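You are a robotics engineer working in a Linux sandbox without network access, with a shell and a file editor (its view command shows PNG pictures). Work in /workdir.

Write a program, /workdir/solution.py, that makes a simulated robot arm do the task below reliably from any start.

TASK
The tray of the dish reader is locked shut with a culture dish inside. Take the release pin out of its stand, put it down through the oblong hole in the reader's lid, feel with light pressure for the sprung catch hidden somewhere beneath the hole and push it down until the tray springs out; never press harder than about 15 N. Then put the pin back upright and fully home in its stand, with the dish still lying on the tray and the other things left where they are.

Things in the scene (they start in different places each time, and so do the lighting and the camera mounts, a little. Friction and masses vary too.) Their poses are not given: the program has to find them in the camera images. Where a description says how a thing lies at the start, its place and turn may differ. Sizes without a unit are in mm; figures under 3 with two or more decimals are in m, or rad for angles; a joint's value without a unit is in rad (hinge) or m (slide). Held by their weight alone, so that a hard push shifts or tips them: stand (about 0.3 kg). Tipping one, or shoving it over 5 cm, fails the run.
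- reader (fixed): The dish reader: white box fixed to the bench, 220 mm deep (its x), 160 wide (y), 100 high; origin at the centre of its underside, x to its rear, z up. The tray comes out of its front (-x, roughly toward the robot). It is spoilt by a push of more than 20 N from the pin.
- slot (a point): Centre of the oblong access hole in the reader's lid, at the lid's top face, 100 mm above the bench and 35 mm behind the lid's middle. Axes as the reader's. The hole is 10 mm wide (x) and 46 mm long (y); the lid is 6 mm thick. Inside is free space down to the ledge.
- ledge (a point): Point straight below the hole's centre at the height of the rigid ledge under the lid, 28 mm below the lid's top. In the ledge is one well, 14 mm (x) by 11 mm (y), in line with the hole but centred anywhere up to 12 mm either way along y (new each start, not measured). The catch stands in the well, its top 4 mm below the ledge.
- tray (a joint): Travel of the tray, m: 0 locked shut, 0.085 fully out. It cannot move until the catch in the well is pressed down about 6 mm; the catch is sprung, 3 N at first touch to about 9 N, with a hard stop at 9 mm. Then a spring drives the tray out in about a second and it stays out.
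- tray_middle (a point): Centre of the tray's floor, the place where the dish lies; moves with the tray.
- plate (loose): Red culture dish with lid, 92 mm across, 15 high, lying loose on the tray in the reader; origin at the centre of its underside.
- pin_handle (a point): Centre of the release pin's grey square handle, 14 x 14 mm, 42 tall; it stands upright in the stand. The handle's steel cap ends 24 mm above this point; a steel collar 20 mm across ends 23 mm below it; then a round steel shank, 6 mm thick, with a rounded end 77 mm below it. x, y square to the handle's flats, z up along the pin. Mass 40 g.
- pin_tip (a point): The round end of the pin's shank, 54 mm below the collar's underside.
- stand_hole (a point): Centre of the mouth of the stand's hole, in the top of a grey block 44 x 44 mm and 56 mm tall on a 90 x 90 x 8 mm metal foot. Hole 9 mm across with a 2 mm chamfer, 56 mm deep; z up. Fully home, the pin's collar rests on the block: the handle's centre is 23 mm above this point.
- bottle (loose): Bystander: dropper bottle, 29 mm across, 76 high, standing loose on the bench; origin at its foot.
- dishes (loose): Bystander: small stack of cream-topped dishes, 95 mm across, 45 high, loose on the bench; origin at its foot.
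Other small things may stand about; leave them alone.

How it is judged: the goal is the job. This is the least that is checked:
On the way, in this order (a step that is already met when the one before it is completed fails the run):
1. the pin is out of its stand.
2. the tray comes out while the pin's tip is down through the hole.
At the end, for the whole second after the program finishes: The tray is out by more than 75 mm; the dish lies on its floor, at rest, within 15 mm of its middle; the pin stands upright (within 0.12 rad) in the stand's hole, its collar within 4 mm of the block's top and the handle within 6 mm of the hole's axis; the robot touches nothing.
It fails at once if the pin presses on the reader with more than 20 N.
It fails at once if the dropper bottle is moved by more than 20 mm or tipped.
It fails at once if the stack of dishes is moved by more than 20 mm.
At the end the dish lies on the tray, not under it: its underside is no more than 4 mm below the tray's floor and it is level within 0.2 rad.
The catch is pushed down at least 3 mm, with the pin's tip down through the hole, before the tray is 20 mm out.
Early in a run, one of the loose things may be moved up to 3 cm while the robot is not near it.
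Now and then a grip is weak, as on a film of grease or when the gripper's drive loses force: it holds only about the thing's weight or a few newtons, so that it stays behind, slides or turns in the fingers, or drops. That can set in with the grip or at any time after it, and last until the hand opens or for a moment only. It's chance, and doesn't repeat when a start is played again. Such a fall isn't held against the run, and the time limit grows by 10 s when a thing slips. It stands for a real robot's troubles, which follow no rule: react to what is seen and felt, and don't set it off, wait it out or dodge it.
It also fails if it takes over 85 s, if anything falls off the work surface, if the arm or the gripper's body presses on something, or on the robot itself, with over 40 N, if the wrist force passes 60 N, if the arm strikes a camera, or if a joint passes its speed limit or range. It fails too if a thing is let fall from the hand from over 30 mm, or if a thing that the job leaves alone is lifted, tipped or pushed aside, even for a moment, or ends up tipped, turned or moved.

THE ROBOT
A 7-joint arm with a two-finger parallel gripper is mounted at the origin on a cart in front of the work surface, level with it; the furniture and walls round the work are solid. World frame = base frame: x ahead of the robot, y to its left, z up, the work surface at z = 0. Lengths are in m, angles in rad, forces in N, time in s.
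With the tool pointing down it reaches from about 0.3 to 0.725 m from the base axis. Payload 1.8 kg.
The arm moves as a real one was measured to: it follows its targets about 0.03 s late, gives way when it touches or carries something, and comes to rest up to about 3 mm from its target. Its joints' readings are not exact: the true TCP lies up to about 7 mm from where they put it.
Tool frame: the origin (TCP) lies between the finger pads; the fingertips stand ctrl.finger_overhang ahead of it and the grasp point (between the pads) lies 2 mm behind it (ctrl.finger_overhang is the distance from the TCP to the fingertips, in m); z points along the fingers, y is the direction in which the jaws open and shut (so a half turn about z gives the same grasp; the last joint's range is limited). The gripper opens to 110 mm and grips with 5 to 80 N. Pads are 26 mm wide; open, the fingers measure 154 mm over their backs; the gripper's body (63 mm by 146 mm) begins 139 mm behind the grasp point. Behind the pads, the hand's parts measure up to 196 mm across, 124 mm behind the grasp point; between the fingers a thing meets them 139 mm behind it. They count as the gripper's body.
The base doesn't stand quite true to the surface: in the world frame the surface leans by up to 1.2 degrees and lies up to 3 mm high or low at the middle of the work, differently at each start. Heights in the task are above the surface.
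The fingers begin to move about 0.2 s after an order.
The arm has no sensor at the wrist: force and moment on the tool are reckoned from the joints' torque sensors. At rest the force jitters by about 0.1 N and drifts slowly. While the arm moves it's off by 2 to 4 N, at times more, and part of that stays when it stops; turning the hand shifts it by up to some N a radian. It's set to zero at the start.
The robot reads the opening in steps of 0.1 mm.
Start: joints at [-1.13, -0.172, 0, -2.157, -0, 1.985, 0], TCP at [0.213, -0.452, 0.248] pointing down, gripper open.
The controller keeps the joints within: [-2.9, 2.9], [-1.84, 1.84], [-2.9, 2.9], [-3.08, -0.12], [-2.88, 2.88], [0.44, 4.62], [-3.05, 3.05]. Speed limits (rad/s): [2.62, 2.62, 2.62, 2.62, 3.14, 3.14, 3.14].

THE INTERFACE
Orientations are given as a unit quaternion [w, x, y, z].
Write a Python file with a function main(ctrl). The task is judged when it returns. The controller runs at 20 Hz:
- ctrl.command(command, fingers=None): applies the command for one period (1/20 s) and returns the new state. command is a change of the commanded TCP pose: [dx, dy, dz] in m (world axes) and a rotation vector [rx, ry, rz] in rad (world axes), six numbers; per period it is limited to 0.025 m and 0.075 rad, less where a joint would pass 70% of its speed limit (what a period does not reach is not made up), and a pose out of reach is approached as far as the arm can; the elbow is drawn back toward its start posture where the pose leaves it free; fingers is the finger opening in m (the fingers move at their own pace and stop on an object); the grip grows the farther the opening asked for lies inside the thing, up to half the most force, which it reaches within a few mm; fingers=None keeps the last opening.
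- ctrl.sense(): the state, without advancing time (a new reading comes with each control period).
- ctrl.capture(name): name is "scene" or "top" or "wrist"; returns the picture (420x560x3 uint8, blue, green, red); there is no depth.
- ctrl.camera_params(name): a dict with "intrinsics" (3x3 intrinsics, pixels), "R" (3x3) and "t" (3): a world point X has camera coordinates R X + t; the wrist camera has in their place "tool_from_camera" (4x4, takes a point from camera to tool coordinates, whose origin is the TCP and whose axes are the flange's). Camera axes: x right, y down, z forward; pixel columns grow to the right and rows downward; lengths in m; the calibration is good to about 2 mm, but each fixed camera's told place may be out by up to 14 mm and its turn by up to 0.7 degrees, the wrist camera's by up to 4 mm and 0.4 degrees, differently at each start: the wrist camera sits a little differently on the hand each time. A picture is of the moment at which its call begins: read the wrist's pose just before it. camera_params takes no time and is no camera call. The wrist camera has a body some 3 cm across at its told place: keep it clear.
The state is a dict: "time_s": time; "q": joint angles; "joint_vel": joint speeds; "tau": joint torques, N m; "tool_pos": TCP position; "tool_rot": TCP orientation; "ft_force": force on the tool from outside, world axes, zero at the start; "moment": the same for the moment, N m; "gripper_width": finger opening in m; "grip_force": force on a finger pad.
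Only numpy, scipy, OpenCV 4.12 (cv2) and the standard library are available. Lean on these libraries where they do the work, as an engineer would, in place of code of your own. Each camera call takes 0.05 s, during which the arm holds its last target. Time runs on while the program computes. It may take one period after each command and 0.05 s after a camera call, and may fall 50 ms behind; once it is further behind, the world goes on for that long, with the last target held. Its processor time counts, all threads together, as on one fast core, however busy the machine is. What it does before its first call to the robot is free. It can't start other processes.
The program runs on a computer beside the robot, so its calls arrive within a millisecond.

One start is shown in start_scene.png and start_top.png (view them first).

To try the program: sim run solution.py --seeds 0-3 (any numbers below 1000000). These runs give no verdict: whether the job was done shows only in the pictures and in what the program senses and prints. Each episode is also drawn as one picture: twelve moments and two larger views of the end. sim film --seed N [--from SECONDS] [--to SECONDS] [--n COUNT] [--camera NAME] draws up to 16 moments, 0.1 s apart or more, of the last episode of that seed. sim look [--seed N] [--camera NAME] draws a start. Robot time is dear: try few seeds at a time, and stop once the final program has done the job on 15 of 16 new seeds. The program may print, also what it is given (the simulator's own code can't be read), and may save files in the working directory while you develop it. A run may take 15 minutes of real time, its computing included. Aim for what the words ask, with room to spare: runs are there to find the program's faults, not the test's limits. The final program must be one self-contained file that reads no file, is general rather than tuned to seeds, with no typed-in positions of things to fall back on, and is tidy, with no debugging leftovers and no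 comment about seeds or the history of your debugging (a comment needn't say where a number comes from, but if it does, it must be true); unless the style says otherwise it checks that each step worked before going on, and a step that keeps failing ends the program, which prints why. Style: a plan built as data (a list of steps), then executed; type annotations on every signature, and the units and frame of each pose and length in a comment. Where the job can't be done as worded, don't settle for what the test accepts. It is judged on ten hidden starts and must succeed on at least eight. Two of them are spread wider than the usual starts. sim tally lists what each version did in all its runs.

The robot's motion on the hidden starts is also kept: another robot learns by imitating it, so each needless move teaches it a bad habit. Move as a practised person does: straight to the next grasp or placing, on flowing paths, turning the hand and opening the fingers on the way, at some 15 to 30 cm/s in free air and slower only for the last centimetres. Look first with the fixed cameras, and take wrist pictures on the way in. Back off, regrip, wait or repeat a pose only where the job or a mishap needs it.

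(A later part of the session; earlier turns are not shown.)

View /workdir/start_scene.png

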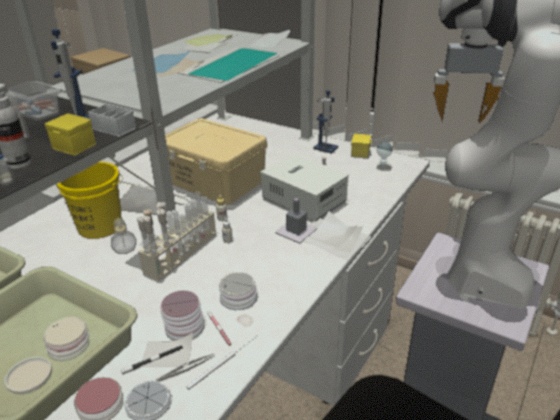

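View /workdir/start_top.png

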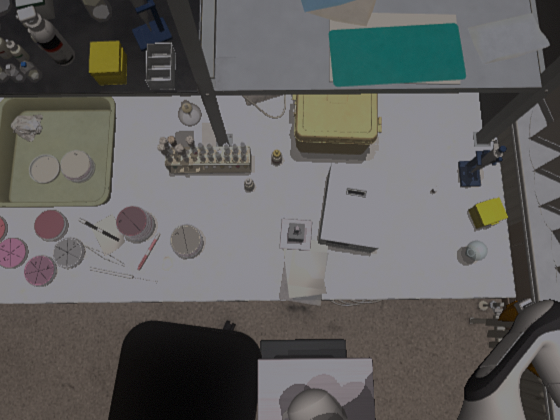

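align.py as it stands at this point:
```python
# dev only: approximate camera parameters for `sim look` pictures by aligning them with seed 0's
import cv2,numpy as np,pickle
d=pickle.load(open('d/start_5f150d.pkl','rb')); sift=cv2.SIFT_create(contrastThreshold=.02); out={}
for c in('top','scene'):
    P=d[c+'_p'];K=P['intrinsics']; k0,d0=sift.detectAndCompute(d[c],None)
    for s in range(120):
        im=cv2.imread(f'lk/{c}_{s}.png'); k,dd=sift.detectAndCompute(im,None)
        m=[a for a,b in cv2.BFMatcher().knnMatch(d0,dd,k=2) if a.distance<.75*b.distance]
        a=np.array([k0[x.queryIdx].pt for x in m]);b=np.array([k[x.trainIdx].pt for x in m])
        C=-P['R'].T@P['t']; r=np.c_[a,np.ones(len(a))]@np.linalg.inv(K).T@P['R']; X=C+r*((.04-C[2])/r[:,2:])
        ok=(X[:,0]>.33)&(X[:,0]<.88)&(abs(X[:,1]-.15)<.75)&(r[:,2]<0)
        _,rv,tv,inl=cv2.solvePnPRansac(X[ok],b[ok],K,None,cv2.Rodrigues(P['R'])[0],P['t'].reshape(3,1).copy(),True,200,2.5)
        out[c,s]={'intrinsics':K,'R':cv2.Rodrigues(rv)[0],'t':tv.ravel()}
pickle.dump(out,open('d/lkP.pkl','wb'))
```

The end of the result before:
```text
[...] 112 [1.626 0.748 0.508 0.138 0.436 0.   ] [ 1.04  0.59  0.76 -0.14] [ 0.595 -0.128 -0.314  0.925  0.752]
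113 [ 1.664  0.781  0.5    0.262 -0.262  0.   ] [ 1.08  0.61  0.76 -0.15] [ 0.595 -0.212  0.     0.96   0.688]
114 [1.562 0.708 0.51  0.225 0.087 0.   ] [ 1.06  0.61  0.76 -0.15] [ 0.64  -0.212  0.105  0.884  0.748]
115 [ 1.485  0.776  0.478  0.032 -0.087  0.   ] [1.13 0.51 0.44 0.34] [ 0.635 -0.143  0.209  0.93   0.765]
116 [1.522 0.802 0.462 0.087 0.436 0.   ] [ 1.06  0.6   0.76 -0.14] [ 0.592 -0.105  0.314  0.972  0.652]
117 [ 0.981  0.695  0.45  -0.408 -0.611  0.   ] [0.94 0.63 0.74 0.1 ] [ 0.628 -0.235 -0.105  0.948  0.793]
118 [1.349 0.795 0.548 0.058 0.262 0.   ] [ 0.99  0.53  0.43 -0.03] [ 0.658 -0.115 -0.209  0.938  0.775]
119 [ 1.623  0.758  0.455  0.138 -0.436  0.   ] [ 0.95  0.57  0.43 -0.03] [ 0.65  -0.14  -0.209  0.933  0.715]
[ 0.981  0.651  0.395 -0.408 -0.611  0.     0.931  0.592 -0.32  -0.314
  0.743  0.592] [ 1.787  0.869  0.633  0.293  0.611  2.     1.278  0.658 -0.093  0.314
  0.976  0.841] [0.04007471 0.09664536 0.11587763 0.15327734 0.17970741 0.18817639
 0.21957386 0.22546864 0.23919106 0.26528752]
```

```bash
cd /workdir; python3 -c "
import cv2,numpy as np
S=[20,65,90,94,106,117,111,59]
a=[cv2.resize(cv2.imread(f'lk/top_{i}.png')[130:290,200:430],None,fx=2,fy=2,interpolation=cv2.INTER_CUBIC) for i in S]
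b=[cv2.resize(cv2.imread(f'lk/scene_{i}.png')[130:290,170:400],None,fx=2,fy=2,interpolation=cv2.INTER_CUBIC) for i in S]
cv2.imwrite('m.png',np.vstack([np.hstack(x) for x in(a[:4],b[:4],a[4:],b[4:])]))
import pickle
PP=pickle.load(open('d/lkP.pkl','rb'))
for s in S+[0,1,2]: print(s,[(-PP[c,s]['R'].T@PP[c,s]['t']).round(2) for c in('top','scene')])
"
```

View /workdir/m.png

```text
20 [array([0.3 , 0.1 , 1.38]), array([-0.13,  1.11,  0.86])]
65 [array([0.49, 0.08, 1.45]), array([-0.13,  1.11,  0.9 ])]
90 [array([ 0.46, -0.01,  1.4 ]), array([-0.13,  1.12,  0.9 ])]
94 [array([0.38, 0.11, 1.43]), array([-0.14,  1.13,  0.9 ])]
106 [array([0.32, 0.  , 1.36]), array([-0.11,  1.12,  0.89])]
117 [array([0.13, 0.06, 1.4 ]), array([-0.13,  1.11,  0.94])]
111 [array([0.21, 0.35, 1.55]), array([-0.12,  1.11,  0.87])]
59 [array([0.33, 0.1 , 1.41]), array([-0.14,  1.11,  0.88])]
0 [array([0.3 , 0.1 , 1.38]), array([-0.12,  1.11,  0.87])]
1 [array([0.48, 0.09, 1.42]), array([-0.11,  1.12,  0.89])]
2 [array([0.3 , 0.08, 1.41]), array([-0.12,  1.1 ,  0.89])]
```

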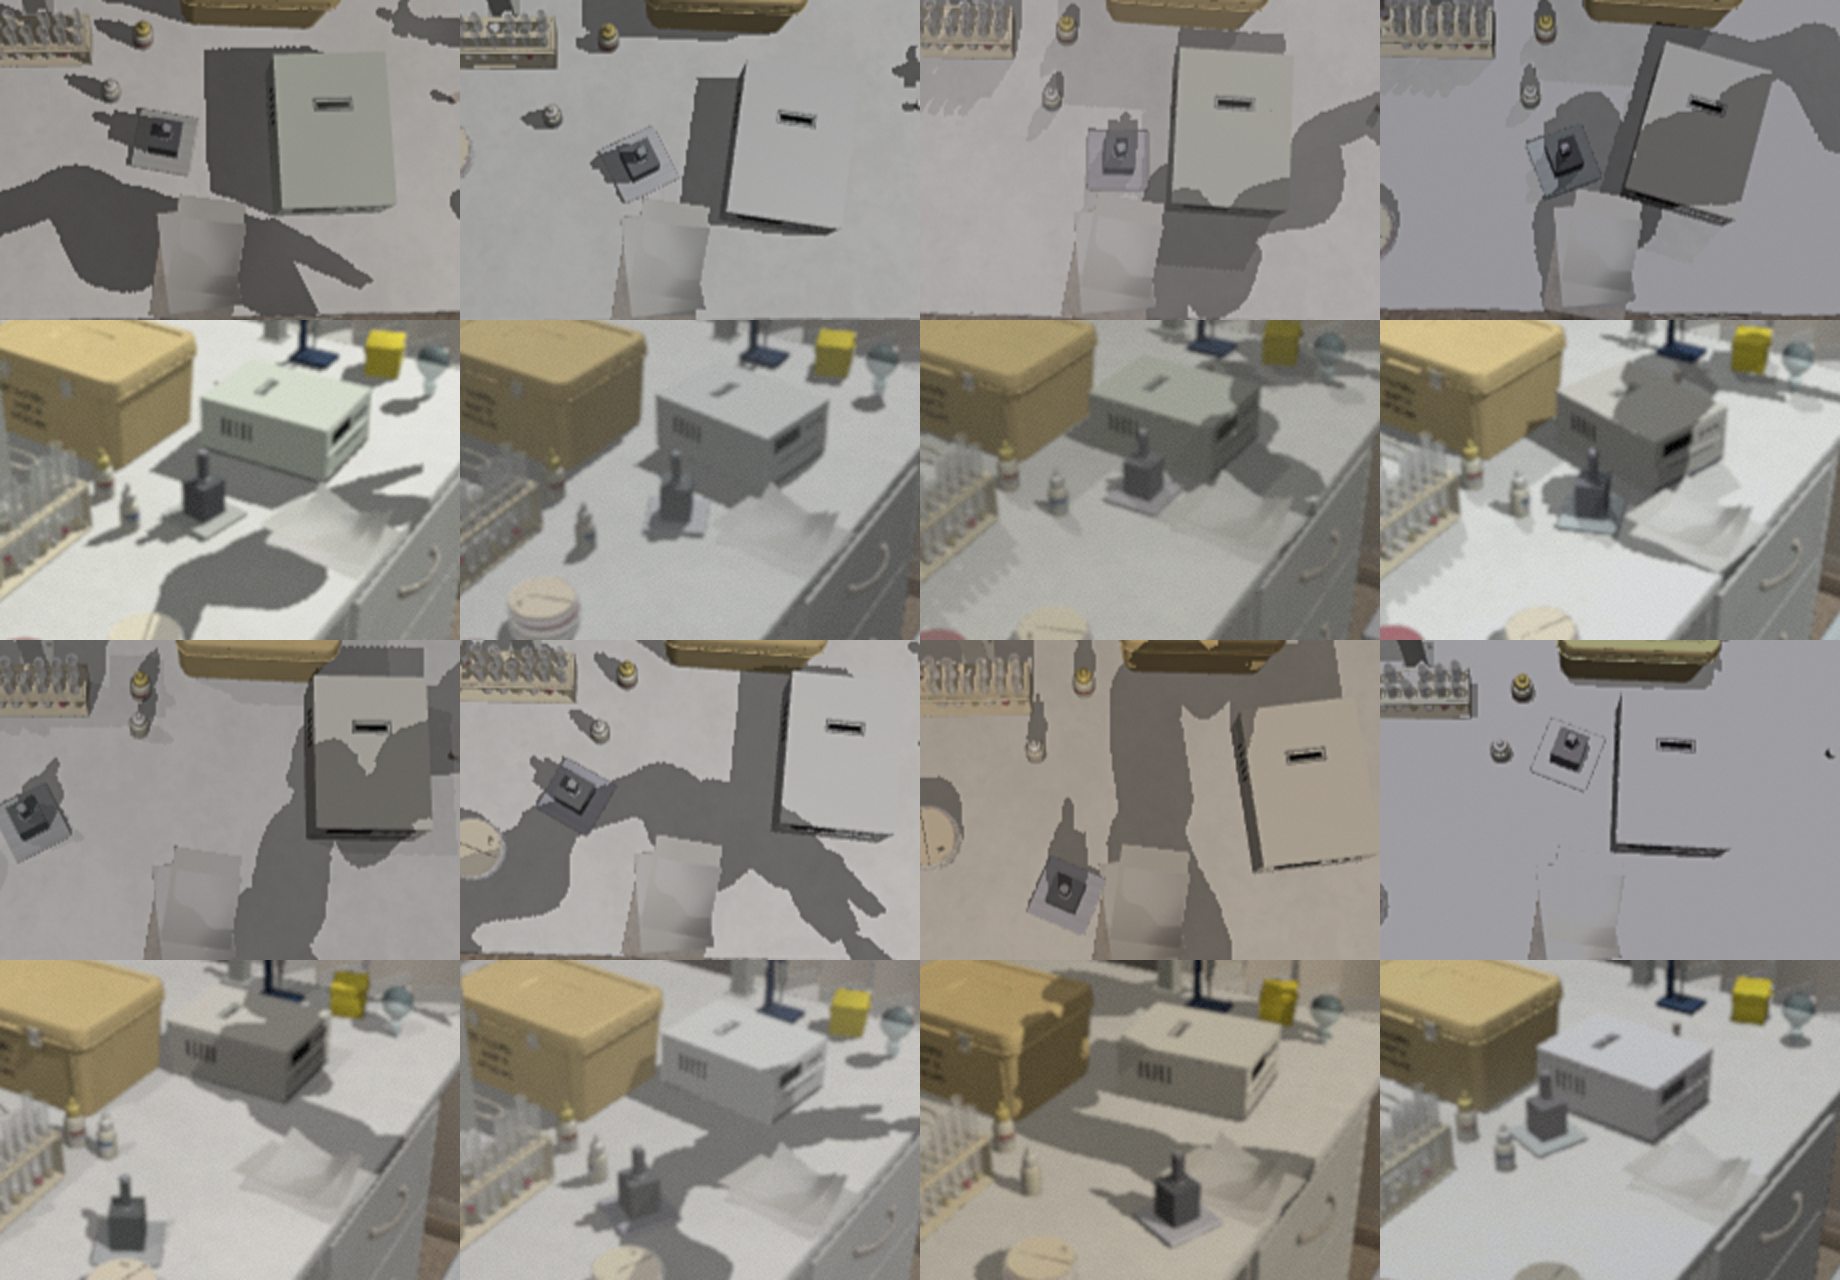

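```bash
cd /workdir; cat > tips.py <<'E'
import cv2,numpy as np,pickle
W=pickle.load(open('d/start_5f150d.pkl','rb'))['wrist_p'];K=W['intrinsics'];T=W['tool_from_camera']
def crossing(b):
    d=np.diff(b,axis=1); k=d[:,1:-1].argmax(1)+1; r=np.arange(len(d))
    w=np.stack([d[r,k+i] for i in(-1,0,1)]).clip(0); return k+.5+(w[2]-w[0])/w.sum(0)
def tip(im,side):
    if side>0: im=im[:,::-1]
    b=im[...,0].astype(np.float32); m=(b<.66*im[...,2])&(im[...,2]>25)
    m=cv2.morphologyEx(m.astype(np.uint8),cv2.MORPH_OPEN,np.ones((3,3)))
    ys,xs=np.nonzero(m[220:275,160:205]); k=(xs-ys).argmax(); u,v=xs[k]+160,ys[k]+220
    rows=np.arange(v+3,v+35); c=crossing(b[rows,u-4:u+9])+u-4
    cols=np.arange(u-22,u-2); r=v+11-crossing(b[v-4:v+12,cols][::-1].T)
    L=[cv2.fitLine(np.float32(p),cv2.DIST_L1,0,.01,.01).ravel() for p in(np.c_[c,rows],np.c_[cols,r])]
    t=np.linalg.solve(np.c_[L[0][:2],-L[1][:2]],L[1][2:]-L[0][2:]); p=L[0][2:]+t[0]*L[0][:2]
    return np.array([559-p[0] if side>0 else p[0],p[1]])
o=[]
for s in range(80):
    im=cv2.imread(f'lk/wrist_{s}.png');X=[]
    for sd in(-1,1):
        r=T[:3,:3]@np.linalg.solve(K,[*tip(im,sd),1]);X.append(T[:3,3]+r*(.017-T[2,3])/r[2])
    X=np.array(X)*1e3;o.append([*X.mean(0)[:2],X[1,1]-X[0,1],X[1,0]-X[0,0]])
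o=np.array(o);print(o.round(2)[:20]);print(o.mean(0),o.std(0),o.min(0),o.max(0))
E
python3 tips.py; python3 - <<'E'
import pickle,cv2,numpy as np
from scipy.spatial.transform import Rotation as Rot
log,pics,W=pickle.load(open('/workdir/d/ex1.pkl','rb'))
im=cv2.cvtColor(pics[6][1],cv2.COLOR_BGR2GRAY)
np.set_printoptions(linewidth=220)
print(im[233,248:288]);print(im[270,248:288]);print(im[220:308,268])
E
```

```text
[[ 1.0420e+01  6.1000e-01  1.1089e+02  3.3000e-01]
 [ 1.1110e+01 -2.9300e+00  1.1046e+02  1.9000e-01]
 [ 1.0830e+01  2.3700e+00  1.0709e+02 -1.7000e+00]
 [ 1.2470e+01 -3.2000e-01  1.1110e+02  1.8000e-01]
 [ 1.4430e+01 -1.1000e-01  1.0906e+02  4.1000e-01]
 [ 1.6290e+01  1.0600e+00  1.0930e+02 -5.2000e-01]
 [ 1.1810e+01  1.0400e+00  1.1181e+02  4.0000e-02]
 [ 1.2290e+01 -1.1900e+00  1.1053e+02  5.0000e-01]
 [ 1.1660e+01 -1.1800e+00  1.1075e+02 -6.4000e-01]
 [ 1.3010e+01  1.6500e+00  1.1064e+02 -1.1000e-01]
 [ 1.1340e+01 -2.6800e+00  1.0915e+02  2.3000e-01]
 [ 1.0650e+01  2.9800e+00  1.0691e+02 -1.1100e+00]
 [ 1.3470e+01 -5.8000e-01  1.1142e+02 -1.8000e-01]
 [ 1.2740e+01  2.5000e+00  1.1112e+02 -5.4000e-01]
 [ 1.1220e+01  6.3000e-01  1.1045e+02 -8.0000e-02]
 [ 1.2480e+01 -3.8300e+00  1.1112e+02 -1.7000e-01]
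 [ 1.0170e+01 -5.5000e-01  1.1169e+02 -2.9000e-01]
 [ 1.4530e+01 -4.0000e-01  1.1188e+02 -6.9000e-01]
 [ 9.8400e+00  7.3000e-01  1.1178e+02 -5.4000e-01]
 [ 6.2100e+00 -1.0000e+00  1.0780e+02  1.2050e+01]]
[ 1.29158319e+01 -3.04322959e-01  1.10121219e+02 -6.60583592e-02] [2.07071651 1.642024   1.11260236 1.4196257 ] [  6.20736285  -3.83254069 106.90945988  -1.70369156] [ 17.16117685   3.32840159 112.11162055  12.04899781]
[100 100 101 101  86  54  53  70  94  99  94  85  54  38  40  38  38  38  39  38  39  40  38  41  33  18  23  69  97  99  91  67  51  63  87 100  99 101 101  99]
[179 180 180 180 180 168 134 109 107 148 181 171 145 106  37  35  35  36  38  37  37  36  36  37  35  35  29  32 108 160 177 162 116 110 118 155 179 180 179 180]
[ 98  99  91  59  52  61  85  98  92  70  36  40  40  39  38  40  38  37  38  37  40  36  40  38  37  33  27  35  37  39  38  38  40  36  38  38  35  36  27   9  15  18  20  33  37  37  36  36  36  35  37  35  38  38
  34  31  26  21  12  13  13  15  13  13  13  14  11  12  15  11  12  12  10  30  65  87 104 133 152 175 166 109 105 117 153 181 180 180]
```

```bash
cd /workdir; cat > p1_head.py <<'E'
"""Unlock the dish reader's tray with the release pin and put the pin back in its stand.

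Units are m, rad, N and s throughout. Unless a comment says otherwise, positions are in the world
frame (robot base: x ahead, y left, z up). The tool frame has its origin at the TCP, z along the
fingers and y along the jaws' travel. A "placement" is [x, y, z, yaw] of an upright thing.
"""
from __future__ import annotations

from dataclasses import dataclass, field
from typing import Any, Callable, Sequence

import cv2
import numpy as np
from scipy.spatial.transform import Rotation

cv2.setNumThreads(1)
Array = np.ndarray

# Sizes of the things, m.
LID_HEIGHT = 0.100  # reader's lid above the bench
SLOT_SIZE = (0.010, 0.046)  # along the reader's x and y
LEDGE_DEPTH = 0.028  # ledge below the lid's top
BLOCK_WIDTH, BLOCK_HEIGHT = 0.044, 0.056
FOOT_WIDTH, FOOT_HEIGHT = 0.090, 0.008
HANDLE_WIDTH, HANDLE_LENGTH = 0.014, 0.042
CAP_RADIUS, COLLAR_RADIUS, SHANK_RADIUS = 0.006, 0.010, 0.003
CAP_RISE, COLLAR_DROP, TIP_DROP = 0.024, 0.023, 0.077  # along the pin, from the handle's centre
PAD_WIDTH = 0.026
UP = np.array([0.0, 0.0, 1.0])


class StepFailed(Exception):
    """A step of the plan did not do what it should; the message says why."""


E
cat > p2_vision.py <<'E'
# ---------------------------------------------------------------- pictures and edge models

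class View:
    """A picture with the pose of its camera in some frame (the world's or the tool's)."""

    def __init__(self, image: Array, intrinsics: Array, frame_from_camera: Array) -> None:
        self.image = image
        self.eye = frame_from_camera[:3, 3]  # camera centre in the frame, m
        self.matrix = intrinsics @ np.linalg.inv(frame_from_camera)[:3]  # frame point to pixel
        self.hidden = np.zeros(image.shape[:2], np.uint8)  # pixels that say nothing of the scene
        self._fields: dict[float, Array] = {}

    def project(self, points: Array) -> Array:
        """Pixels (column, row) of points in the view's frame (m)."""
        h = points @ self.matrix[:, :3].T + self.matrix[:, 3]
        return h[..., :2] / h[..., 2:]

    def hide(self, points: Array) -> None:
        """Ignore what lies behind the convex hull of points in the view's frame (m)."""
        hull = cv2.convexHull(np.round(self.project(points)).astype(np.int32))
        cv2.fillConvexPoly(self.hidden, hull, 1)
        cv2.polylines(self.hidden, [hull], True, 1, 5)

    def edge_field(self, blur: float) -> Array:
        """Edge directions as doubled-angle vectors, blurred by so many pixels.

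        Their length saturates, so that a faint edge in shadow counts nearly as much as a lit one.
        """
        if blur not in self._fields:
            if blur:
                self._fields[blur] = cv2.GaussianBlur(self.edge_field(0.0), (0, 0), blur)
            else:
                log = cv2.log(self.image.astype(np.float32) + 20.0)
                gx = cv2.Scharr(log, -1, 1, 0, scale=1 / 32)
                gy = cv2.Scharr(log, -1, 0, 1, scale=1 / 32)
                mean = np.full((1, 3), 1 / 3)
                xx, yy, xy = (cv2.transform(g, mean) for g in (gx * gx, gy * gy, gx * gy))
                weight = (self.hidden == 0) / (xx + yy + 0.05 ** 2)
                self._fields[blur] = cv2.merge([(xx - yy) * weight, 2 * xy * weight])
        return self._fields[blur]


# An edge model is an array (n, 4, 3) of samples in the thing's own frame: a point (m), the edge's
# direction there, and the normals of the two faces that meet in it.

def line(start: Array, end: Array, faces: Sequence[Array], count: int) -> Array:
    """Edge model of a straight edge from start to end (m)."""
    points = start + np.outer((np.arange(count) + 0.5) / count, end - start)
    return np.array([[point, end - start, *faces] for point in points])


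def box(size: Sequence[float], top: float, height: float, count: int) -> Array:
    """Edge model of an upright box of size (x, y) whose top lies at z = top (m); flat if no height."""
    corners = np.array([[1, -1, 0], [1, 1, 0], [-1, 1, 0], [-1, -1, 0]]) * [*size, 0] / 2 + top * UP
    sides = np.array([[1, 0, 0], [0, 1, 0], [-1, 0, 0], [0, -1, 0]])
    down, edges = -height * UP, []
    for i, side in enumerate(sides):
        a, b = corners[i], corners[(i + 1) % 4]
        edges.append(line(a, b, (UP, UP), count))
        if height:
            edges.append(line(a + down, b + down, (side, side), count))
            edges.append(line(a, a + down, (side, sides[i - 1]), count // 2))
    return np.concatenate(edges)


def ring(radius: float, z: float, count: int, far_side_seen: bool) -> Array:
    """Edge model of a level circle at height z (m)."""
    angles = np.arange(count) * 2 * np.pi / count
    outward = np.column_stack([np.cos(angles), np.sin(angles), np.zeros(count)])
    return np.array([[radius * o + z * UP, np.cross(UP, o), o, UP if far_side_seen else o] for o in outward])


# Origins: the slot's centre on the lid, the mouth of the stand's hole, the handle's centre.
SLOT_MODEL = np.concatenate([box(np.add(SLOT_SIZE, rim), 0.0, 0.0, 8) for rim in (0.0, 0.006, 0.010)])
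STAND_MODEL = np.concatenate([box((BLOCK_WIDTH,) * 2, 0.0, BLOCK_HEIGHT, 10),
                              box((FOOT_WIDTH,) * 2, -BLOCK_HEIGHT, 0.0, 5)])
CAP_MODEL = ring(CAP_RADIUS, CAP_RISE, 24, True)
PIN_MODEL = np.concatenate([CAP_MODEL, ring(COLLAR_RADIUS, -HANDLE_LENGTH / 2, 24, False),
                            box((HANDLE_WIDTH,) * 2, HANDLE_LENGTH / 2, HANDLE_LENGTH, 8)])


def edge_scores(view: View, model: Array, turn: Array, origins: Array, blur: float) -> Array:
    """How well a model, turned by a rotation matrix, fits the picture at each origin (m): 0 to 1."""
    samples = model @ turn.T
    centre = origins.mean(axis=0)
    facing = np.einsum("nfk,nk->nf", samples[:, 2:], view.eye - centre - samples[:, 0]).max(axis=1) > 0
    points, directions = samples[facing, 0], samples[facing, 1]
    along = view.project(centre + points + 1e-3 * directions) - view.project(centre + points)
    doubled = 2 * np.arctan2(along[:, 1], along[:, 0])
    expected = -np.column_stack([np.cos(doubled), np.sin(doubled)]).astype(np.float32)
    of_points = (view.matrix[:, :3] @ points.T + view.matrix[:, 3:]).astype(np.float32)
    of_origins = (view.matrix[:, :3] @ origins.T).astype(np.float32)
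    u, v, w = of_origins[:, :, None] + of_points[:, None, :]
    found = cv2.remap(view.edge_field(blur), u / w, v / w, cv2.INTER_LINEAR)
    return found.reshape(len(origins), -1) @ expected.ravel() / len(points)


def offsets(reach: float, step: float) -> Array:
    """Even steps from -reach to reach."""
    count = round(reach / step)
    return np.arange(-count, count + 1) * step


def grid(*axes: Array) -> Array:
    """All combinations of the axes' values, one to a row."""
    return np.stack(np.meshgrid(*axes, indexing="ij"), axis=-1).reshape(-1, len(axes))


@dataclass(frozen=True)
class Search:
    """One pass of a grid search; each pair is (reach, step)."""
    across: tuple[float, float]  # in x and y, m
    height: tuple[float, float]  # in z, along the line of sight, m
    yaw: tuple[float, float]  # rad
    blur: float  # pixels


def fit(views: Sequence[View], model: Array, guess: Array, passes: Sequence[Search]) -> tuple[Array, float]:
    """Placement near the guess at which the model fits the views best, and its score."""
    best, score = np.array(guess, float), 0.0
    for search in passes:
        sight = best[:3] - views[-1].eye
        axes = np.array([[1, 0, 0], [0, 1, 0], sight / sight[2]])
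        across = offsets(*search.across)
        origins = best[:3] + grid(across, across, offsets(*search.height)) @ axes
        yaws = best[3] + offsets(*search.yaw)
        turns = Rotation.from_euler("z", yaws[:, None]).as_matrix()
        scores = np.mean([[edge_scores(view, model, turn, origins, search.blur) for turn in turns]
                          for view in views], axis=0)
        k, i = np.unravel_index(scores.argmax(), scores.shape)
        best, score = np.append(origins[i], yaws[k]), float(scores[k, i])
    return best, score


NONE = (0.0, 1.0)
WIDE = (Search((0.050, 0.002), NONE, (0.24, 0.12), 1.5),)
NEAR = (Search((0.004, 0.001), (0.012, 0.003), (0.08, 0.04), 1.0),
        Search((0.0009, 0.0003), (0.003, 0.001), (0.03, 0.015), 0.7))
ANY_TURN = (Search((0.0028, 0.0007), NONE, (0.78, 0.078), 0.7),
            Search((0.0006, 0.0002), NONE, (0.06, 0.02), 0.7))
ROUGH = (Search((0.010, 0.002), NONE, (0.78, 0.156), 0.7),)


def refine_wrist_mount(image: Array, params: dict[str, Array], opening: float, overhang: float) -> Array:
    """tool_from_camera, shifted so that the fingertips show where they are known to be."""
    edges = []
    for side in (-1, 1):  # tool frame, m: each fingertip's inner edge and the finger's sloping back
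        corner = np.array([PAD_WIDTH / 2, side * opening / 2, overhang])
        edges.append(line(corner, corner - [PAD_WIDTH, 0, 0], (-UP, -UP), 20))
        edges.append(line(corner, corner + [0, side * 0.0075, -0.016], (-UP, -UP), 20))
    mount = np.array(params["tool_from_camera"])
    passes = (Search((0.007, 0.0005), (0.005, 0.001), NONE, 1.0),
              Search((0.0006, 0.0001), (0.001, 0.00025), NONE, 0.7))
    shift, score = fit([View(image, params["intrinsics"], mount)], np.concatenate(edges), np.zeros(4), passes)
    if score < 0.3:
        raise StepFailed("the wrist camera does not show the fingertips")
    mount[:3, 3] -= shift[:3]
    return mount


# ---------------------------------------------------------------- first look, from the fixed cameras

MAP_CORNER = np.array([0.25, -0.50])  # x, y of the bench map's first cell, m
MAP_CELL = 0.0025  # m
MAP_SHAPE = (400, 210)  # cells along y and x
REACH = (0.30, 0.725)  # from the base axis, m


def bench_map(view: View, height: float) -> Array:
    """Log brightness of the picture laid flat on the plane z = height (m)."""
    to_world = np.array([[MAP_CELL, 0, MAP_CORNER[0]], [0, MAP_CELL, MAP_CORNER[1]], [0, 0, height], [0, 0, 1]])
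    grey = cv2.log(cv2.cvtColor(view.image, cv2.COLOR_BGR2GRAY).astype(np.float32) + 10.0)
    return cv2.warpPerspective(grey, view.matrix @ to_world, MAP_SHAPE[::-1],
                               flags=cv2.INTER_LINEAR | cv2.WARP_INVERSE_MAP, borderMode=cv2.BORDER_REPLICATE)


def patch(size: Sequence[float], yaw: float) -> Array:
    """Map template of a rectangle of size (x, y) (m) turned by yaw."""
    x, y = np.meshgrid(*[offsets(0.0425, MAP_CELL)] * 2)
    u, v = x * np.cos(yaw) + y * np.sin(yaw), y * np.cos(yaw) - x * np.sin(yaw)
    inside = [np.clip((s / 2 - abs(c)) / MAP_CELL + 0.5, 0, 1) for s, c in zip(size, (u, v))]
    return np.float32(inside[0] * inside[1])


def best_matches(picture: Array, templates: dict[float, Array], height: float, count: int) -> list[tuple[Array, float]]:
    """Placements within reach at which one of the templates (by yaw) matches a map, with scores."""
    margin = len(next(iter(templates.values()))) // 2
    padded = cv2.copyMakeBorder(picture, *[margin] * 4, cv2.BORDER_REPLICATE)
    scores = np.array([cv2.matchTemplate(padded, t, cv2.TM_CCOEFF_NORMED) for t in templates.values()])
    places = MAP_CORNER + MAP_CELL * np.dstack(np.indices(MAP_SHAPE)[::-1])
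    radius = np.linalg.norm(places, axis=2)
    peak = np.float32(scores.max(axis=0) * (radius > REACH[0]) * (radius < REACH[1]))
    matches = []
    for _ in range(count):
        _, score, _, (i, j) = cv2.minMaxLoc(peak)
        matches.append((np.array([*places[j, i], height, list(templates)[scores[:, j, i].argmax()]]), score))
        cv2.circle(peak, (i, j), 14, 0, -1)
    return matches


def find_slot(top: View) -> Array:
    """Rough placement of the slot: a narrow dark bar on a plain ground."""
    narrow = cv2.morphologyEx(bench_map(top, LID_HEIGHT), cv2.MORPH_BLACKHAT, np.ones((11, 11), np.uint8))
    templates = {yaw: patch(SLOT_SIZE, yaw) + 0.3 * patch(np.add(SLOT_SIZE, 0.010), yaw)
                 for yaw in offsets(0.8, 0.1)}
    (slot, score), = best_matches(narrow, templates, LID_HEIGHT, 1)
    if score < 0.6:
        raise StepFailed("the top camera does not show the reader's slot")
    return slot


def find_stand(top: View, scene: View) -> Array:
    """Rough placement of the stand's hole: a dark square whose edges fit in both fixed cameras."""
    height = FOOT_HEIGHT + BLOCK_HEIGHT
    templates = {yaw: 0.6 * patch((HANDLE_WIDTH,) * 2, 0.0) - patch((0.047, 0.047), yaw)
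                 for yaw in offsets(0.72, 0.18)}
    in_scene = (Search((0.030, 0.003), NONE, (0.1, 0.1), 0.7),)
    ranked = []
    for guess, likeness in best_matches(bench_map(top, height), templates, height, 8):
        stand, from_above = fit([top], STAND_MODEL, guess, ROUGH)
        from_aside = fit([scene], STAND_MODEL, stand, in_scene)[1]
        ranked.append((likeness + from_above + from_aside, stand))
    score, stand = max(ranked, key=lambda entry: entry[0])
    find_stand.dbg = sorted(r[0] for r in ranked)[::-1]  #DBG
    if score < 0.9:
        raise StepFailed("the fixed cameras do not show the pin's stand")
    return stand


E
cat p1_head.py p2_vision.py > vis.py; cat > t1.py <<'E'
from vis import *
import pickle,time
PP=pickle.load(open('d/lkP.pkl','rb'));W=pickle.load(open('d/start_5f150d.pkl','rb'))['wrist_p']
def fv(c,s):
    P=PP[c,s];T=np.eye(4);T[:3,:3]=P['R'];T[:3,3]=P['t'];return View(cv2.imread(f'lk/{c}_{s}.png'),P['intrinsics'],np.linalg.inv(T))
r=[]
for s in range(120):
    t=time.time();top,sc=fv('top',s),fv('scene',s);a=find_slot(top);b=find_stand(top,sc);t=time.time()-t
    narrow = cv2.morphologyEx(bench_map(top, LID_HEIGHT), cv2.MORPH_BLACKHAT, np.ones((11, 11), np.uint8))
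    m=best_matches(narrow,{yaw: patch(SLOT_SIZE, yaw) + 0.3 * patch(np.add(SLOT_SIZE, 0.010), yaw) for yaw in offsets(0.8, 0.1)},.1,2)
    r.append([s,*a[[0,1,3]],m[0][1],m[1][1],*b[[0,1,3]],*find_stand.dbg[:2],t])
r=np.array(r);np.set_printoptions(precision=3,suppress=True,linewidth=200)
print(r[np.argsort(r[:,4]-r[:,5])[:6]]);print(r[np.argsort(r[:,9]-r[:,10])[:10]]);print(r.min(0),r.max(0),sep='\n')
o=np.array([refine_wrist_mount(cv2.imread(f'lk/wrist_{s}.png'),W,.1105,.017)[:3,3]-W['tool_from_camera'][:3,3] for s in range(80)])*1e3
print(o[:20],o.mean(0),o.std(0),o.min(0),o.max(0))
E
python3 t1.py
```

```text
[[ 52.      0.623  -0.165  -0.3     0.923   0.9     0.548   0.142  -0.36    1.728   1.023   0.151]
 [ 94.      0.607  -0.135  -0.3     0.904   0.875   0.54    0.069   0.36    1.522   1.138   0.144]
 [ 23.      0.627  -0.15   -0.2     0.919   0.857   0.509   0.209  -0.516   1.76    0.88    0.108]
 [110.      0.65   -0.162   0.      0.923   0.849   0.588   0.113  -0.36    1.569   0.913   0.144]
 [ 45.      0.635  -0.155   0.2     0.925   0.842   0.424   0.224   0.18    1.543   1.063   0.145]
 [114.      0.64   -0.212   0.1     0.903   0.814   0.518   0.229   0.      1.733   1.141   0.137]]
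[[117.      0.627  -0.235  -0.1     0.946   0.793   0.504  -0.481   0.408   1.062   1.024   0.173]
 [ 30.      0.6    -0.175   0.      0.92    0.774   0.414   0.103   0.516   1.383   1.285   0.1  ]
 [ 21.      0.64   -0.162  -0.2     0.961   0.819   0.481   0.045   0.54    1.575   1.355   0.146]
 [ 50.      0.64   -0.107   0.3     0.92    0.799   0.453   0.249  -0.18    1.387   1.131   0.145]
 [ 65.      0.603  -0.175  -0.2     0.92    0.828   0.547   0.051   0.516   1.441   1.156   0.16 ]
 [111.      0.637  -0.32    0.1     0.895   0.763   0.424   0.098  -0.384   1.215   0.915   0.147]
 [  5.      0.643  -0.122  -0.2     0.927   0.774   0.615   0.056  -0.156   1.554   1.25    0.138]
 [ 20.      0.623  -0.135   0.      0.961   0.852   0.591   0.099  -0.18    1.42    1.1     0.135]
 [ 90.      0.637  -0.148   0.      0.973   0.791   0.56    0.01    0.      1.259   0.93    0.126]
 [ 63.      0.625  -0.095   0.      0.968   0.829   0.522   0.225  -0.36    1.677   1.34    0.16 ]]
[ 0.     0.593 -0.32  -0.3    0.895  0.682  0.397 -0.481 -0.564  1.062  0.805  0.095]
[119.      0.657  -0.092   0.3     0.979   0.9     0.637   0.296   0.54    1.943   1.355   0.215]
[[ 2.061 -0.807  0.75 ]
 [ 1.5    2.8    0.   ]
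 [ 2.623 -0.693 -1.   ]
 [-0.101  0.191  1.25 ]
 [-1.054  0.024 -3.25 ]
 [-3.031 -0.986 -1.75 ]
 [ 0.391 -1.016  2.5  ]
 [ 0.259  0.896  0.75 ]
 [ 0.936  1.194  0.5  ]
 [-0.38  -1.799  0.25 ]
 [ 1.986  2.816 -2.75 ]
 [ 2.945 -1.585 -2.   ]
 [-1.145  0.685  2.   ]
 [-0.203 -2.207  1.25 ]
 [ 1.5   -0.6    0.   ]
 [-0.127  3.879  2.25 ]
 [ 2.21   0.488  1.5  ]
 [-2.324  0.483  2.25 ]
 [ 2.27  -0.416  2.25 ]
 [ 0.442  2.203 -0.75 ]] [-0.118  0.437 -0.422] [1.894 1.579 1.766] [-4.005 -3.198 -3.75 ] [3.132 3.879 2.75 ]
```

```bash
cd /workdir; python3 - <<'E'
s=open('p2_vision.py').read()
s=s.replace('''    (slot, score), = best_matches(narrow, templates, LID_HEIGHT, 1)
    if score < 0.6:
''','''    ranked = [(likeness + fit([top], SLOT_MODEL, guess, (Search((0.002, 0.001), NONE, (0.05, 0.05), 0.0),))[1], guess)
              for guess, likeness in best_matches(narrow, templates, LID_HEIGHT, 6)]
    score, slot = max(ranked, key=lambda entry: entry[0])
    find_slot.dbg = sorted(r[0] for r in ranked)[::-1]  #DBG
    if score < 0.9:
''')
open('p2_vision.py','w').write(s)
t=open('t1.py').read().replace('m[0][1],m[1][1]','*find_slot.dbg[:2]').split('o=np.array')[0];open('t1.py','w').write(t)
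E
cat p1_head.py p2_vision.py > vis.py; python3 t1.py
cat > p3_arm.py <<'E'
# ---------------------------------------------------------------- the arm

PERIOD = 0.05  # s
LAG = 0.45  # share of the last period's step by which the arm trails its target
TURN_RATE = 1.0  # rad/s
FLIP = Rotation.from_euler("x", np.pi)


def wrap(angle: float, period: float) -> float:
    """The angle, less whole periods, nearest to zero."""
    return (angle + period / 2) % period - period / 2


def attitude(pose: Array) -> Rotation:
    """Tool orientation of a pose [x, y, z, roll, pitch, yaw]; no roll or pitch means straight down."""
    return Rotation.from_euler("xyz", pose[3:]) * FLIP


def tool_down(position: Array, yaw: float) -> Array:
    """Pose with the TCP at a position (m), the fingers down and the tool's x axis at a yaw."""
    return np.array([*position, 0.0, 0.0, yaw])


@dataclass
class Stroke:
    """One smooth change of pose. Strokes add up, so overlapping ones make a flowing path."""
    change: Array  # m and rad, as in a pose
    duration: float  # s
    ramp: float  # s spent speeding up, and again slowing down
    age: float = 0.0  # s

    def share_done(self) -> float:
        """How much of the change has been made, 0 to 1."""
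        t = min(self.age, self.duration - self.age)
        r = min(max(t, 0.0), self.ramp)
        way = r / 2 - self.ramp / (2 * np.pi) * np.sin(np.pi * r / self.ramp) + max(t - self.ramp, 0.0)
        share = way / (self.duration - self.ramp)
        return share if 2 * self.age < self.duration else 1.0 - share


class Arm:
    """Drives the TCP along strokes and trims away the arm's resting error."""

    def __init__(self, ctrl: Any) -> None:
        self.ctrl = ctrl
        self.state = ctrl.sense()
        self.fingers: float | None = None  # opening asked for, m
        self.goal = self.pose  # where the strokes under way end
        self.target = self.pose  # where the TCP should be now
        self.trim = np.zeros(6)  # added to the target before it is sent
        self.trimmed = np.ones(6)  # 1 on the axes whose trim is being learnt, 0 on those in contact
        self.strokes: list[Stroke] = []
        self._sent = self.pose

    @property
    def rotation(self) -> Rotation:
        """Measured tool orientation."""
        return Rotation.from_quat(self.state["tool_rot"], scalar_first=True)

    @property
    def position(self) -> Array:
        """Measured TCP position, m."""
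        return np.array(self.state["tool_pos"])

    @property
    def pose(self) -> Array:
        """Measured pose [x, y, z, roll, pitch, yaw], m and rad."""
        return np.append(self.position, (self.rotation * FLIP).as_euler("xyz"))

    @property
    def force(self) -> Array:
        """Force on the tool, N."""
        return np.array(self.state["ft_force"])

    @property
    def opening(self) -> float:
        """Measured finger opening, m."""
        return self.state["gripper_width"]

    @property
    def time_left(self) -> float:
        """Time until the last stroke ends, s."""
        return max((s.duration - s.age for s in self.strokes), default=0.0)

    def head_for(self, goal: Array, speed: float, ramp: float = 0.4, least: float = 0.0) -> None:
        """Add the stroke that takes the path's end to a pose, at a top speed (m/s), in at least so many s."""
        change = goal - self.goal
        cruise = max(np.linalg.norm(change[:3]) / speed, np.linalg.norm(change[3:]) / TURN_RATE, ramp)
        self.strokes.append(Stroke(change, max(cruise + ramp, least), ramp))
        self.goal = np.array(goal)

    def shift(self, offset: Array, speed: float, ramp: float = 0.4, least: float = 0.0) -> None:
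        """Add a stroke that moves the path's end by an offset (m)."""
        self.head_for(self.goal + np.append(offset, np.zeros(3)), speed, ramp, least)

    def halt(self) -> None:
        """End the path at the present target."""
        self.strokes, self.goal = [], self.target.copy()

    def tick(self, nudge: Array | None = None) -> None:
        """Advance one period along the strokes, plus a nudge (m) to the whole path."""
        if nudge is not None:
            self.goal[:3] += nudge
        for stroke in self.strokes:
            stroke.age += PERIOD
        self.strokes = [s for s in self.strokes if s.age < s.duration - 1e-6]
        before = self.target
        self.target = self.goal - sum((1 - s.share_done()) * s.change for s in self.strokes)
        send = self.target + self.trim
        turn = (attitude(send) * attitude(self._sent).inv()).as_rotvec()
        self.state = self.ctrl.command(np.append(send[:3] - self._sent[:3], turn), self.fingers)
        self._sent = send
        error = self.target - LAG * (self.target - before) - self.pose
        error[3:] = wrap(error[3:], 2 * np.pi)
        limit = np.repeat([0.005, 0.03], 3)
        self.trim = np.clip(self.trim + 0.15 * self.trimmed * error, -limit, limit)


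E
cat > ex2_tail.py <<'E'
def main(ctrl):
    top,scene=[View(ctrl.capture(n),P['intrinsics'],np.linalg.inv(np.vstack([np.c_[P['R'],P['t']],[0,0,0,1]]))) for n in('top','scene') for P in [ctrl.camera_params(n)]]
    W=ctrl.camera_params('wrist');mount=refine_wrist_mount(ctrl.capture('wrist'),W,ctrl.sense()['gripper_width'],.017)
    slot=find_slot(top);stand=find_stand(top,scene);print(slot,stand,find_stand.dbg[:2],find_slot.dbg[:2],mount[:3,3]-W['tool_from_camera'][:3,3])
    arm=Arm(ctrl)
    def run(left=0):
        while arm.time_left>left: arm.tick()
    def look(held=False):
        T=np.eye(4);T[:3,:3]=arm.rotation.as_matrix();T[:3,3]=arm.position
        v=View(ctrl.capture('wrist'),W['intrinsics'],T@mount);w=arm.opening/2
        for s in(-1,1): v.hide(np.array([[x,s*y,z] for x in(-.013,.013) for y,z in((w,.017),(w,-.09),(w+.012,-.008),(w+.035,-.09))])@T[:3,:3].T+T[:3,3])
        if held: v.hide(np.array([[x*r,y*r,z] for x in(-1,1) for y in(-1,1) for r,z in((.003,.077),(.01,.023),(.01,-.03))])@T[:3,:3].T+T[:3,3])
        return v
    yaw=slot[3]-np.pi/2
    arm.head_for(tool_down([*stand[:2],.18],yaw),.3,.6);run(.4)
    v1=look();stand,s=fit([v1],STAND_MODEL,stand,WIDE+NEAR);print('stand',stand,s)
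    arm.head_for(tool_down([*stand[:2],.14],yaw),.15,.3);arm.fingers=.06;run(.15)
    v2=look();stand,s=fit([v1,v2],STAND_MODEL,stand,NEAR);print('stand',stand,s);arm.tick()
    pin,s=fit([v1,v2],PIN_MODEL,stand+[0,0,.023,0],ANY_TURN);print('pin',pin,s)
    gy=yaw+wrap(pin[3]-yaw,np.pi/2)
    arm.head_for(tool_down(pin[:3],gy),.1,.4);arm.fingers=.035;run();arm.tick();look()
    arm.fingers=0.0
    for _ in range(14):arm.tick()
    print('w',arm.opening,arm.state['grip_force']);look()
    arm.shift(UP*.115,.2);run(.3)
    d=np.array([np.sin(slot[3]),-np.cos(slot[3]),0])
    arm.head_for(tool_down([*(slot[:2]-.012*d[:2]),.2],yaw),.28,.5);run(.45)
    v1=look(1);slot,s=fit([v1],SLOT_MODEL,slot,(Search((.03,.0015),NONE,(.1,.1),1.5),)+NEAR);print('slot',slot,s)
    d=np.array([np.sin(slot[3]),-np.cos(slot[3]),0]);yaw=slot[3]-np.pi/2
    arm.head_for(tool_down(slot[:3]-.012*d+UP*.09,yaw),.15,.3);run(.1)
    v2=look(1);slot,s=fit([v1,v2],SLOT_MODEL,slot,NEAR);print('slot',slot,s)
    arm.head_for(tool_down(slot[:3]-.012*d+UP*.09,yaw),.15,.15);run()
    arm.trimmed[2]=0
    f0=arm.force[2]
    def show(t): print(t,f"{arm.state['time_s']:.2f} tip {(arm.position[2]-.077-slot[2])*1e3:.2f} along {(arm.position-slot[:3])@d*1e3:.1f} err",((arm.position-arm.target)*1e3).round(2),arm.force.round(1))
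    for i in range(60):
        arm.tick(-UP*.001);show('dn')
        if i==5:f0=arm.force[2];e0=arm.position[2]-arm.target[2]
        if i>5 and (arm.force[2]-f0>4.5 or arm.position[2]-arm.target[2]-e0>3e-3):break
    arm.trimmed[:]=0
    for i in range(5):arm.tick();show('hold')
    look()
    z0=arm.position[2];fl=arm.force@d
    for i in range(40):
        arm.tick(d*.0006-UP*np.clip((4-(arm.force[2]-f0))*1e-4,-4e-4,4e-4));show('sl')
        if arm.force@d-fl<-6 or arm.position[2]<z0-.003:break
    for i in range(30):
        arm.tick(-UP*.0005);show('pr')
        if arm.force[2]-f0>12:break
    for i in range(5):arm.tick();show('hold')
    look()
    arm.shift(UP*.06,.1);run();look()
E
cat > devtail.py <<'E'

# ---- dev harness: logs everything the program senses
import pickle as _pk, hashlib as _hl, time as _tm
_main=main
class _Rec:
    def __init__(s,c): s.c=c;s.log=[];s.pics=[];s.finger_overhang=c.finger_overhang;s.hook=None
    def command(s,cmd,fingers=None):
        if s.hook: fingers=s.hook(s,fingers)
        st=s.c.command(cmd,fingers);s.log.append((st,np.array(cmd),fingers));return st
    def sense(s): return s.c.sense()
    def camera_params(s,n): return s.c.camera_params(n)
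    def capture(s,n):
        st=s.c.sense();im=s.c.capture(n);s.pics.append((n,st,im));return im
def main(ctrl):
    np.set_printoptions(precision=4,suppress=True,linewidth=200)
    r=_Rec(ctrl);r.hook=globals().get('_hook')
    try:_main(r)
    finally:
        P={n:ctrl.camera_params(n) for n in('top','scene','wrist')}
        h=_hl.md5(P['top']['t'].tobytes()).hexdigest()[:5];print('id',h)
        _pk.dump((r.log,r.pics,P),open(f'd/run_{h}.pkl','wb'))
E
cat p1_head.py p2_vision.py p3_arm.py ex2_tail.py devtail.py > ex2.py; sim run ex2.py --seeds 0
```

```text
[[111.      0.637  -0.32    0.1     1.118   0.928   0.424   0.098  -0.384   1.215   0.915   0.136]
 [ 59.      0.627  -0.12   -0.1     1.573   1.368   0.637   0.028  -0.36    1.703   1.157   0.144]
 [ 61.      0.613  -0.125   0.1     1.596   1.362   0.608   0.109   0.156   1.703   1.226   0.145]
 [ 53.      0.605  -0.125   0.3     1.588   1.316   0.615   0.098   0.024   1.814   1.178   0.149]
 [  5.      0.643  -0.122  -0.2     1.601   1.3     0.615   0.056  -0.156   1.554   1.25    0.153]
 [ 94.      0.607  -0.135  -0.3     1.532   1.2     0.54    0.069   0.36    1.522   1.138   0.148]]
[[117.      0.627  -0.235  -0.1     1.603   1.106   0.504  -0.481   0.408   1.062   1.024   0.132]
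 [ 30.      0.6    -0.175   0.      1.631   1.049   0.414   0.103   0.516   1.383   1.285   0.092]
 [ 21.      0.64   -0.162  -0.2     1.65    1.121   0.481   0.045   0.54    1.575   1.355   0.138]
 [ 50.      0.64   -0.107   0.3     1.628   1.12    0.453   0.249  -0.18    1.387   1.131   0.147]
 [ 65.      0.603  -0.175  -0.2     1.624   1.167   0.547   0.051   0.516   1.441   1.156   0.148]
 [111.      0.637  -0.32    0.1     1.118   0.928   0.424   0.098  -0.384   1.215   0.915   0.136]
 [  5.      0.643  -0.122  -0.2     1.601   1.3     0.615   0.056  -0.156   1.554   1.25    0.153]
 [ 20.      0.623  -0.135   0.      1.65    1.103   0.591   0.099  -0.18    1.42    1.1     0.137]
 [ 90.      0.637  -0.148   0.      1.629   0.997   0.56    0.01    0.      1.259   0.93    0.146]
 [ 63.      0.625  -0.095   0.      1.596   1.135   0.522   0.225  -0.36    1.677   1.34    0.142]]
[ 0.     0.593 -0.32  -0.3    1.118  0.846  0.397 -0.481 -0.564  1.062  0.805  0.091]
[119.      0.657  -0.092   0.3     1.697   1.368   0.637   0.296   0.54    1.943   1.355   0.201]
seed 0: stopped at 8.88 s: the program stopped with an error, or used up its computing time (8.88 s, 0.13 s of it while the program computed)
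  peaks (forces smoothed over 0.04 s; joint_speed as a share of its limit): {'wrist_N': 3.59, 'joint_speed': 0.37}
  printed:
    Traceback (most recent call last):
      File "/workdir/ex2.py", line 454, in main
        try:_main(r)
            ~~~~~^^^
      File "/workdir/ex2.py", line 422, in main
        arm.tick(-UP*.001);show('dn')
                           ~~~~^^^^^^
      File "/workdir/ex2.py", line 420, in show
        def show(t): print(t,f"{arm.state['time_s']:.2f} tip {(arm.position[2]-.077-slot[2])*1e3:.2f} along {(arm.position-slot[:3])@d*1e3:.1f} err",((arm.position-arm.target)*1e3).round(2),arm.force.round(1))
                                                                                                                                                       ~~~~~~~~~~~~^~~~~~~~~~~
    ValueError: operands could not be broadcast together with shapes (3,) (6,) 
    [ 0.625 -0.205  0.1   -0.3  ] [0.56   0.2335 0.064  0.36  ] [1.7993743419647217, 1.1627823412418365] [1.588557779788971, 1.183117687702179] [ 0.0021 -0.0008  0.0005]
    stand [0.5483 0.2412 0.065  0.36  ] 0.6647022366523743
    stand [0.5483 0.2412 0.065  0.36  ] 0.6096181869506836
    pin [0.5483 0.2407 0.088  0.75  ] 0.44968661665916443
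    w 0.012006 40.74638029351348
    slot [ 0.6241 -0.1967  0.094  -0.285 ] 0.7810245156288147
    slot [ 0.6241 -0.1966  0.095  -0.285 ] 0.6523258686065674
    id 16a5d
seed 0 drawn, picture: /workdir/pics/film_4_0.png
1 run
```

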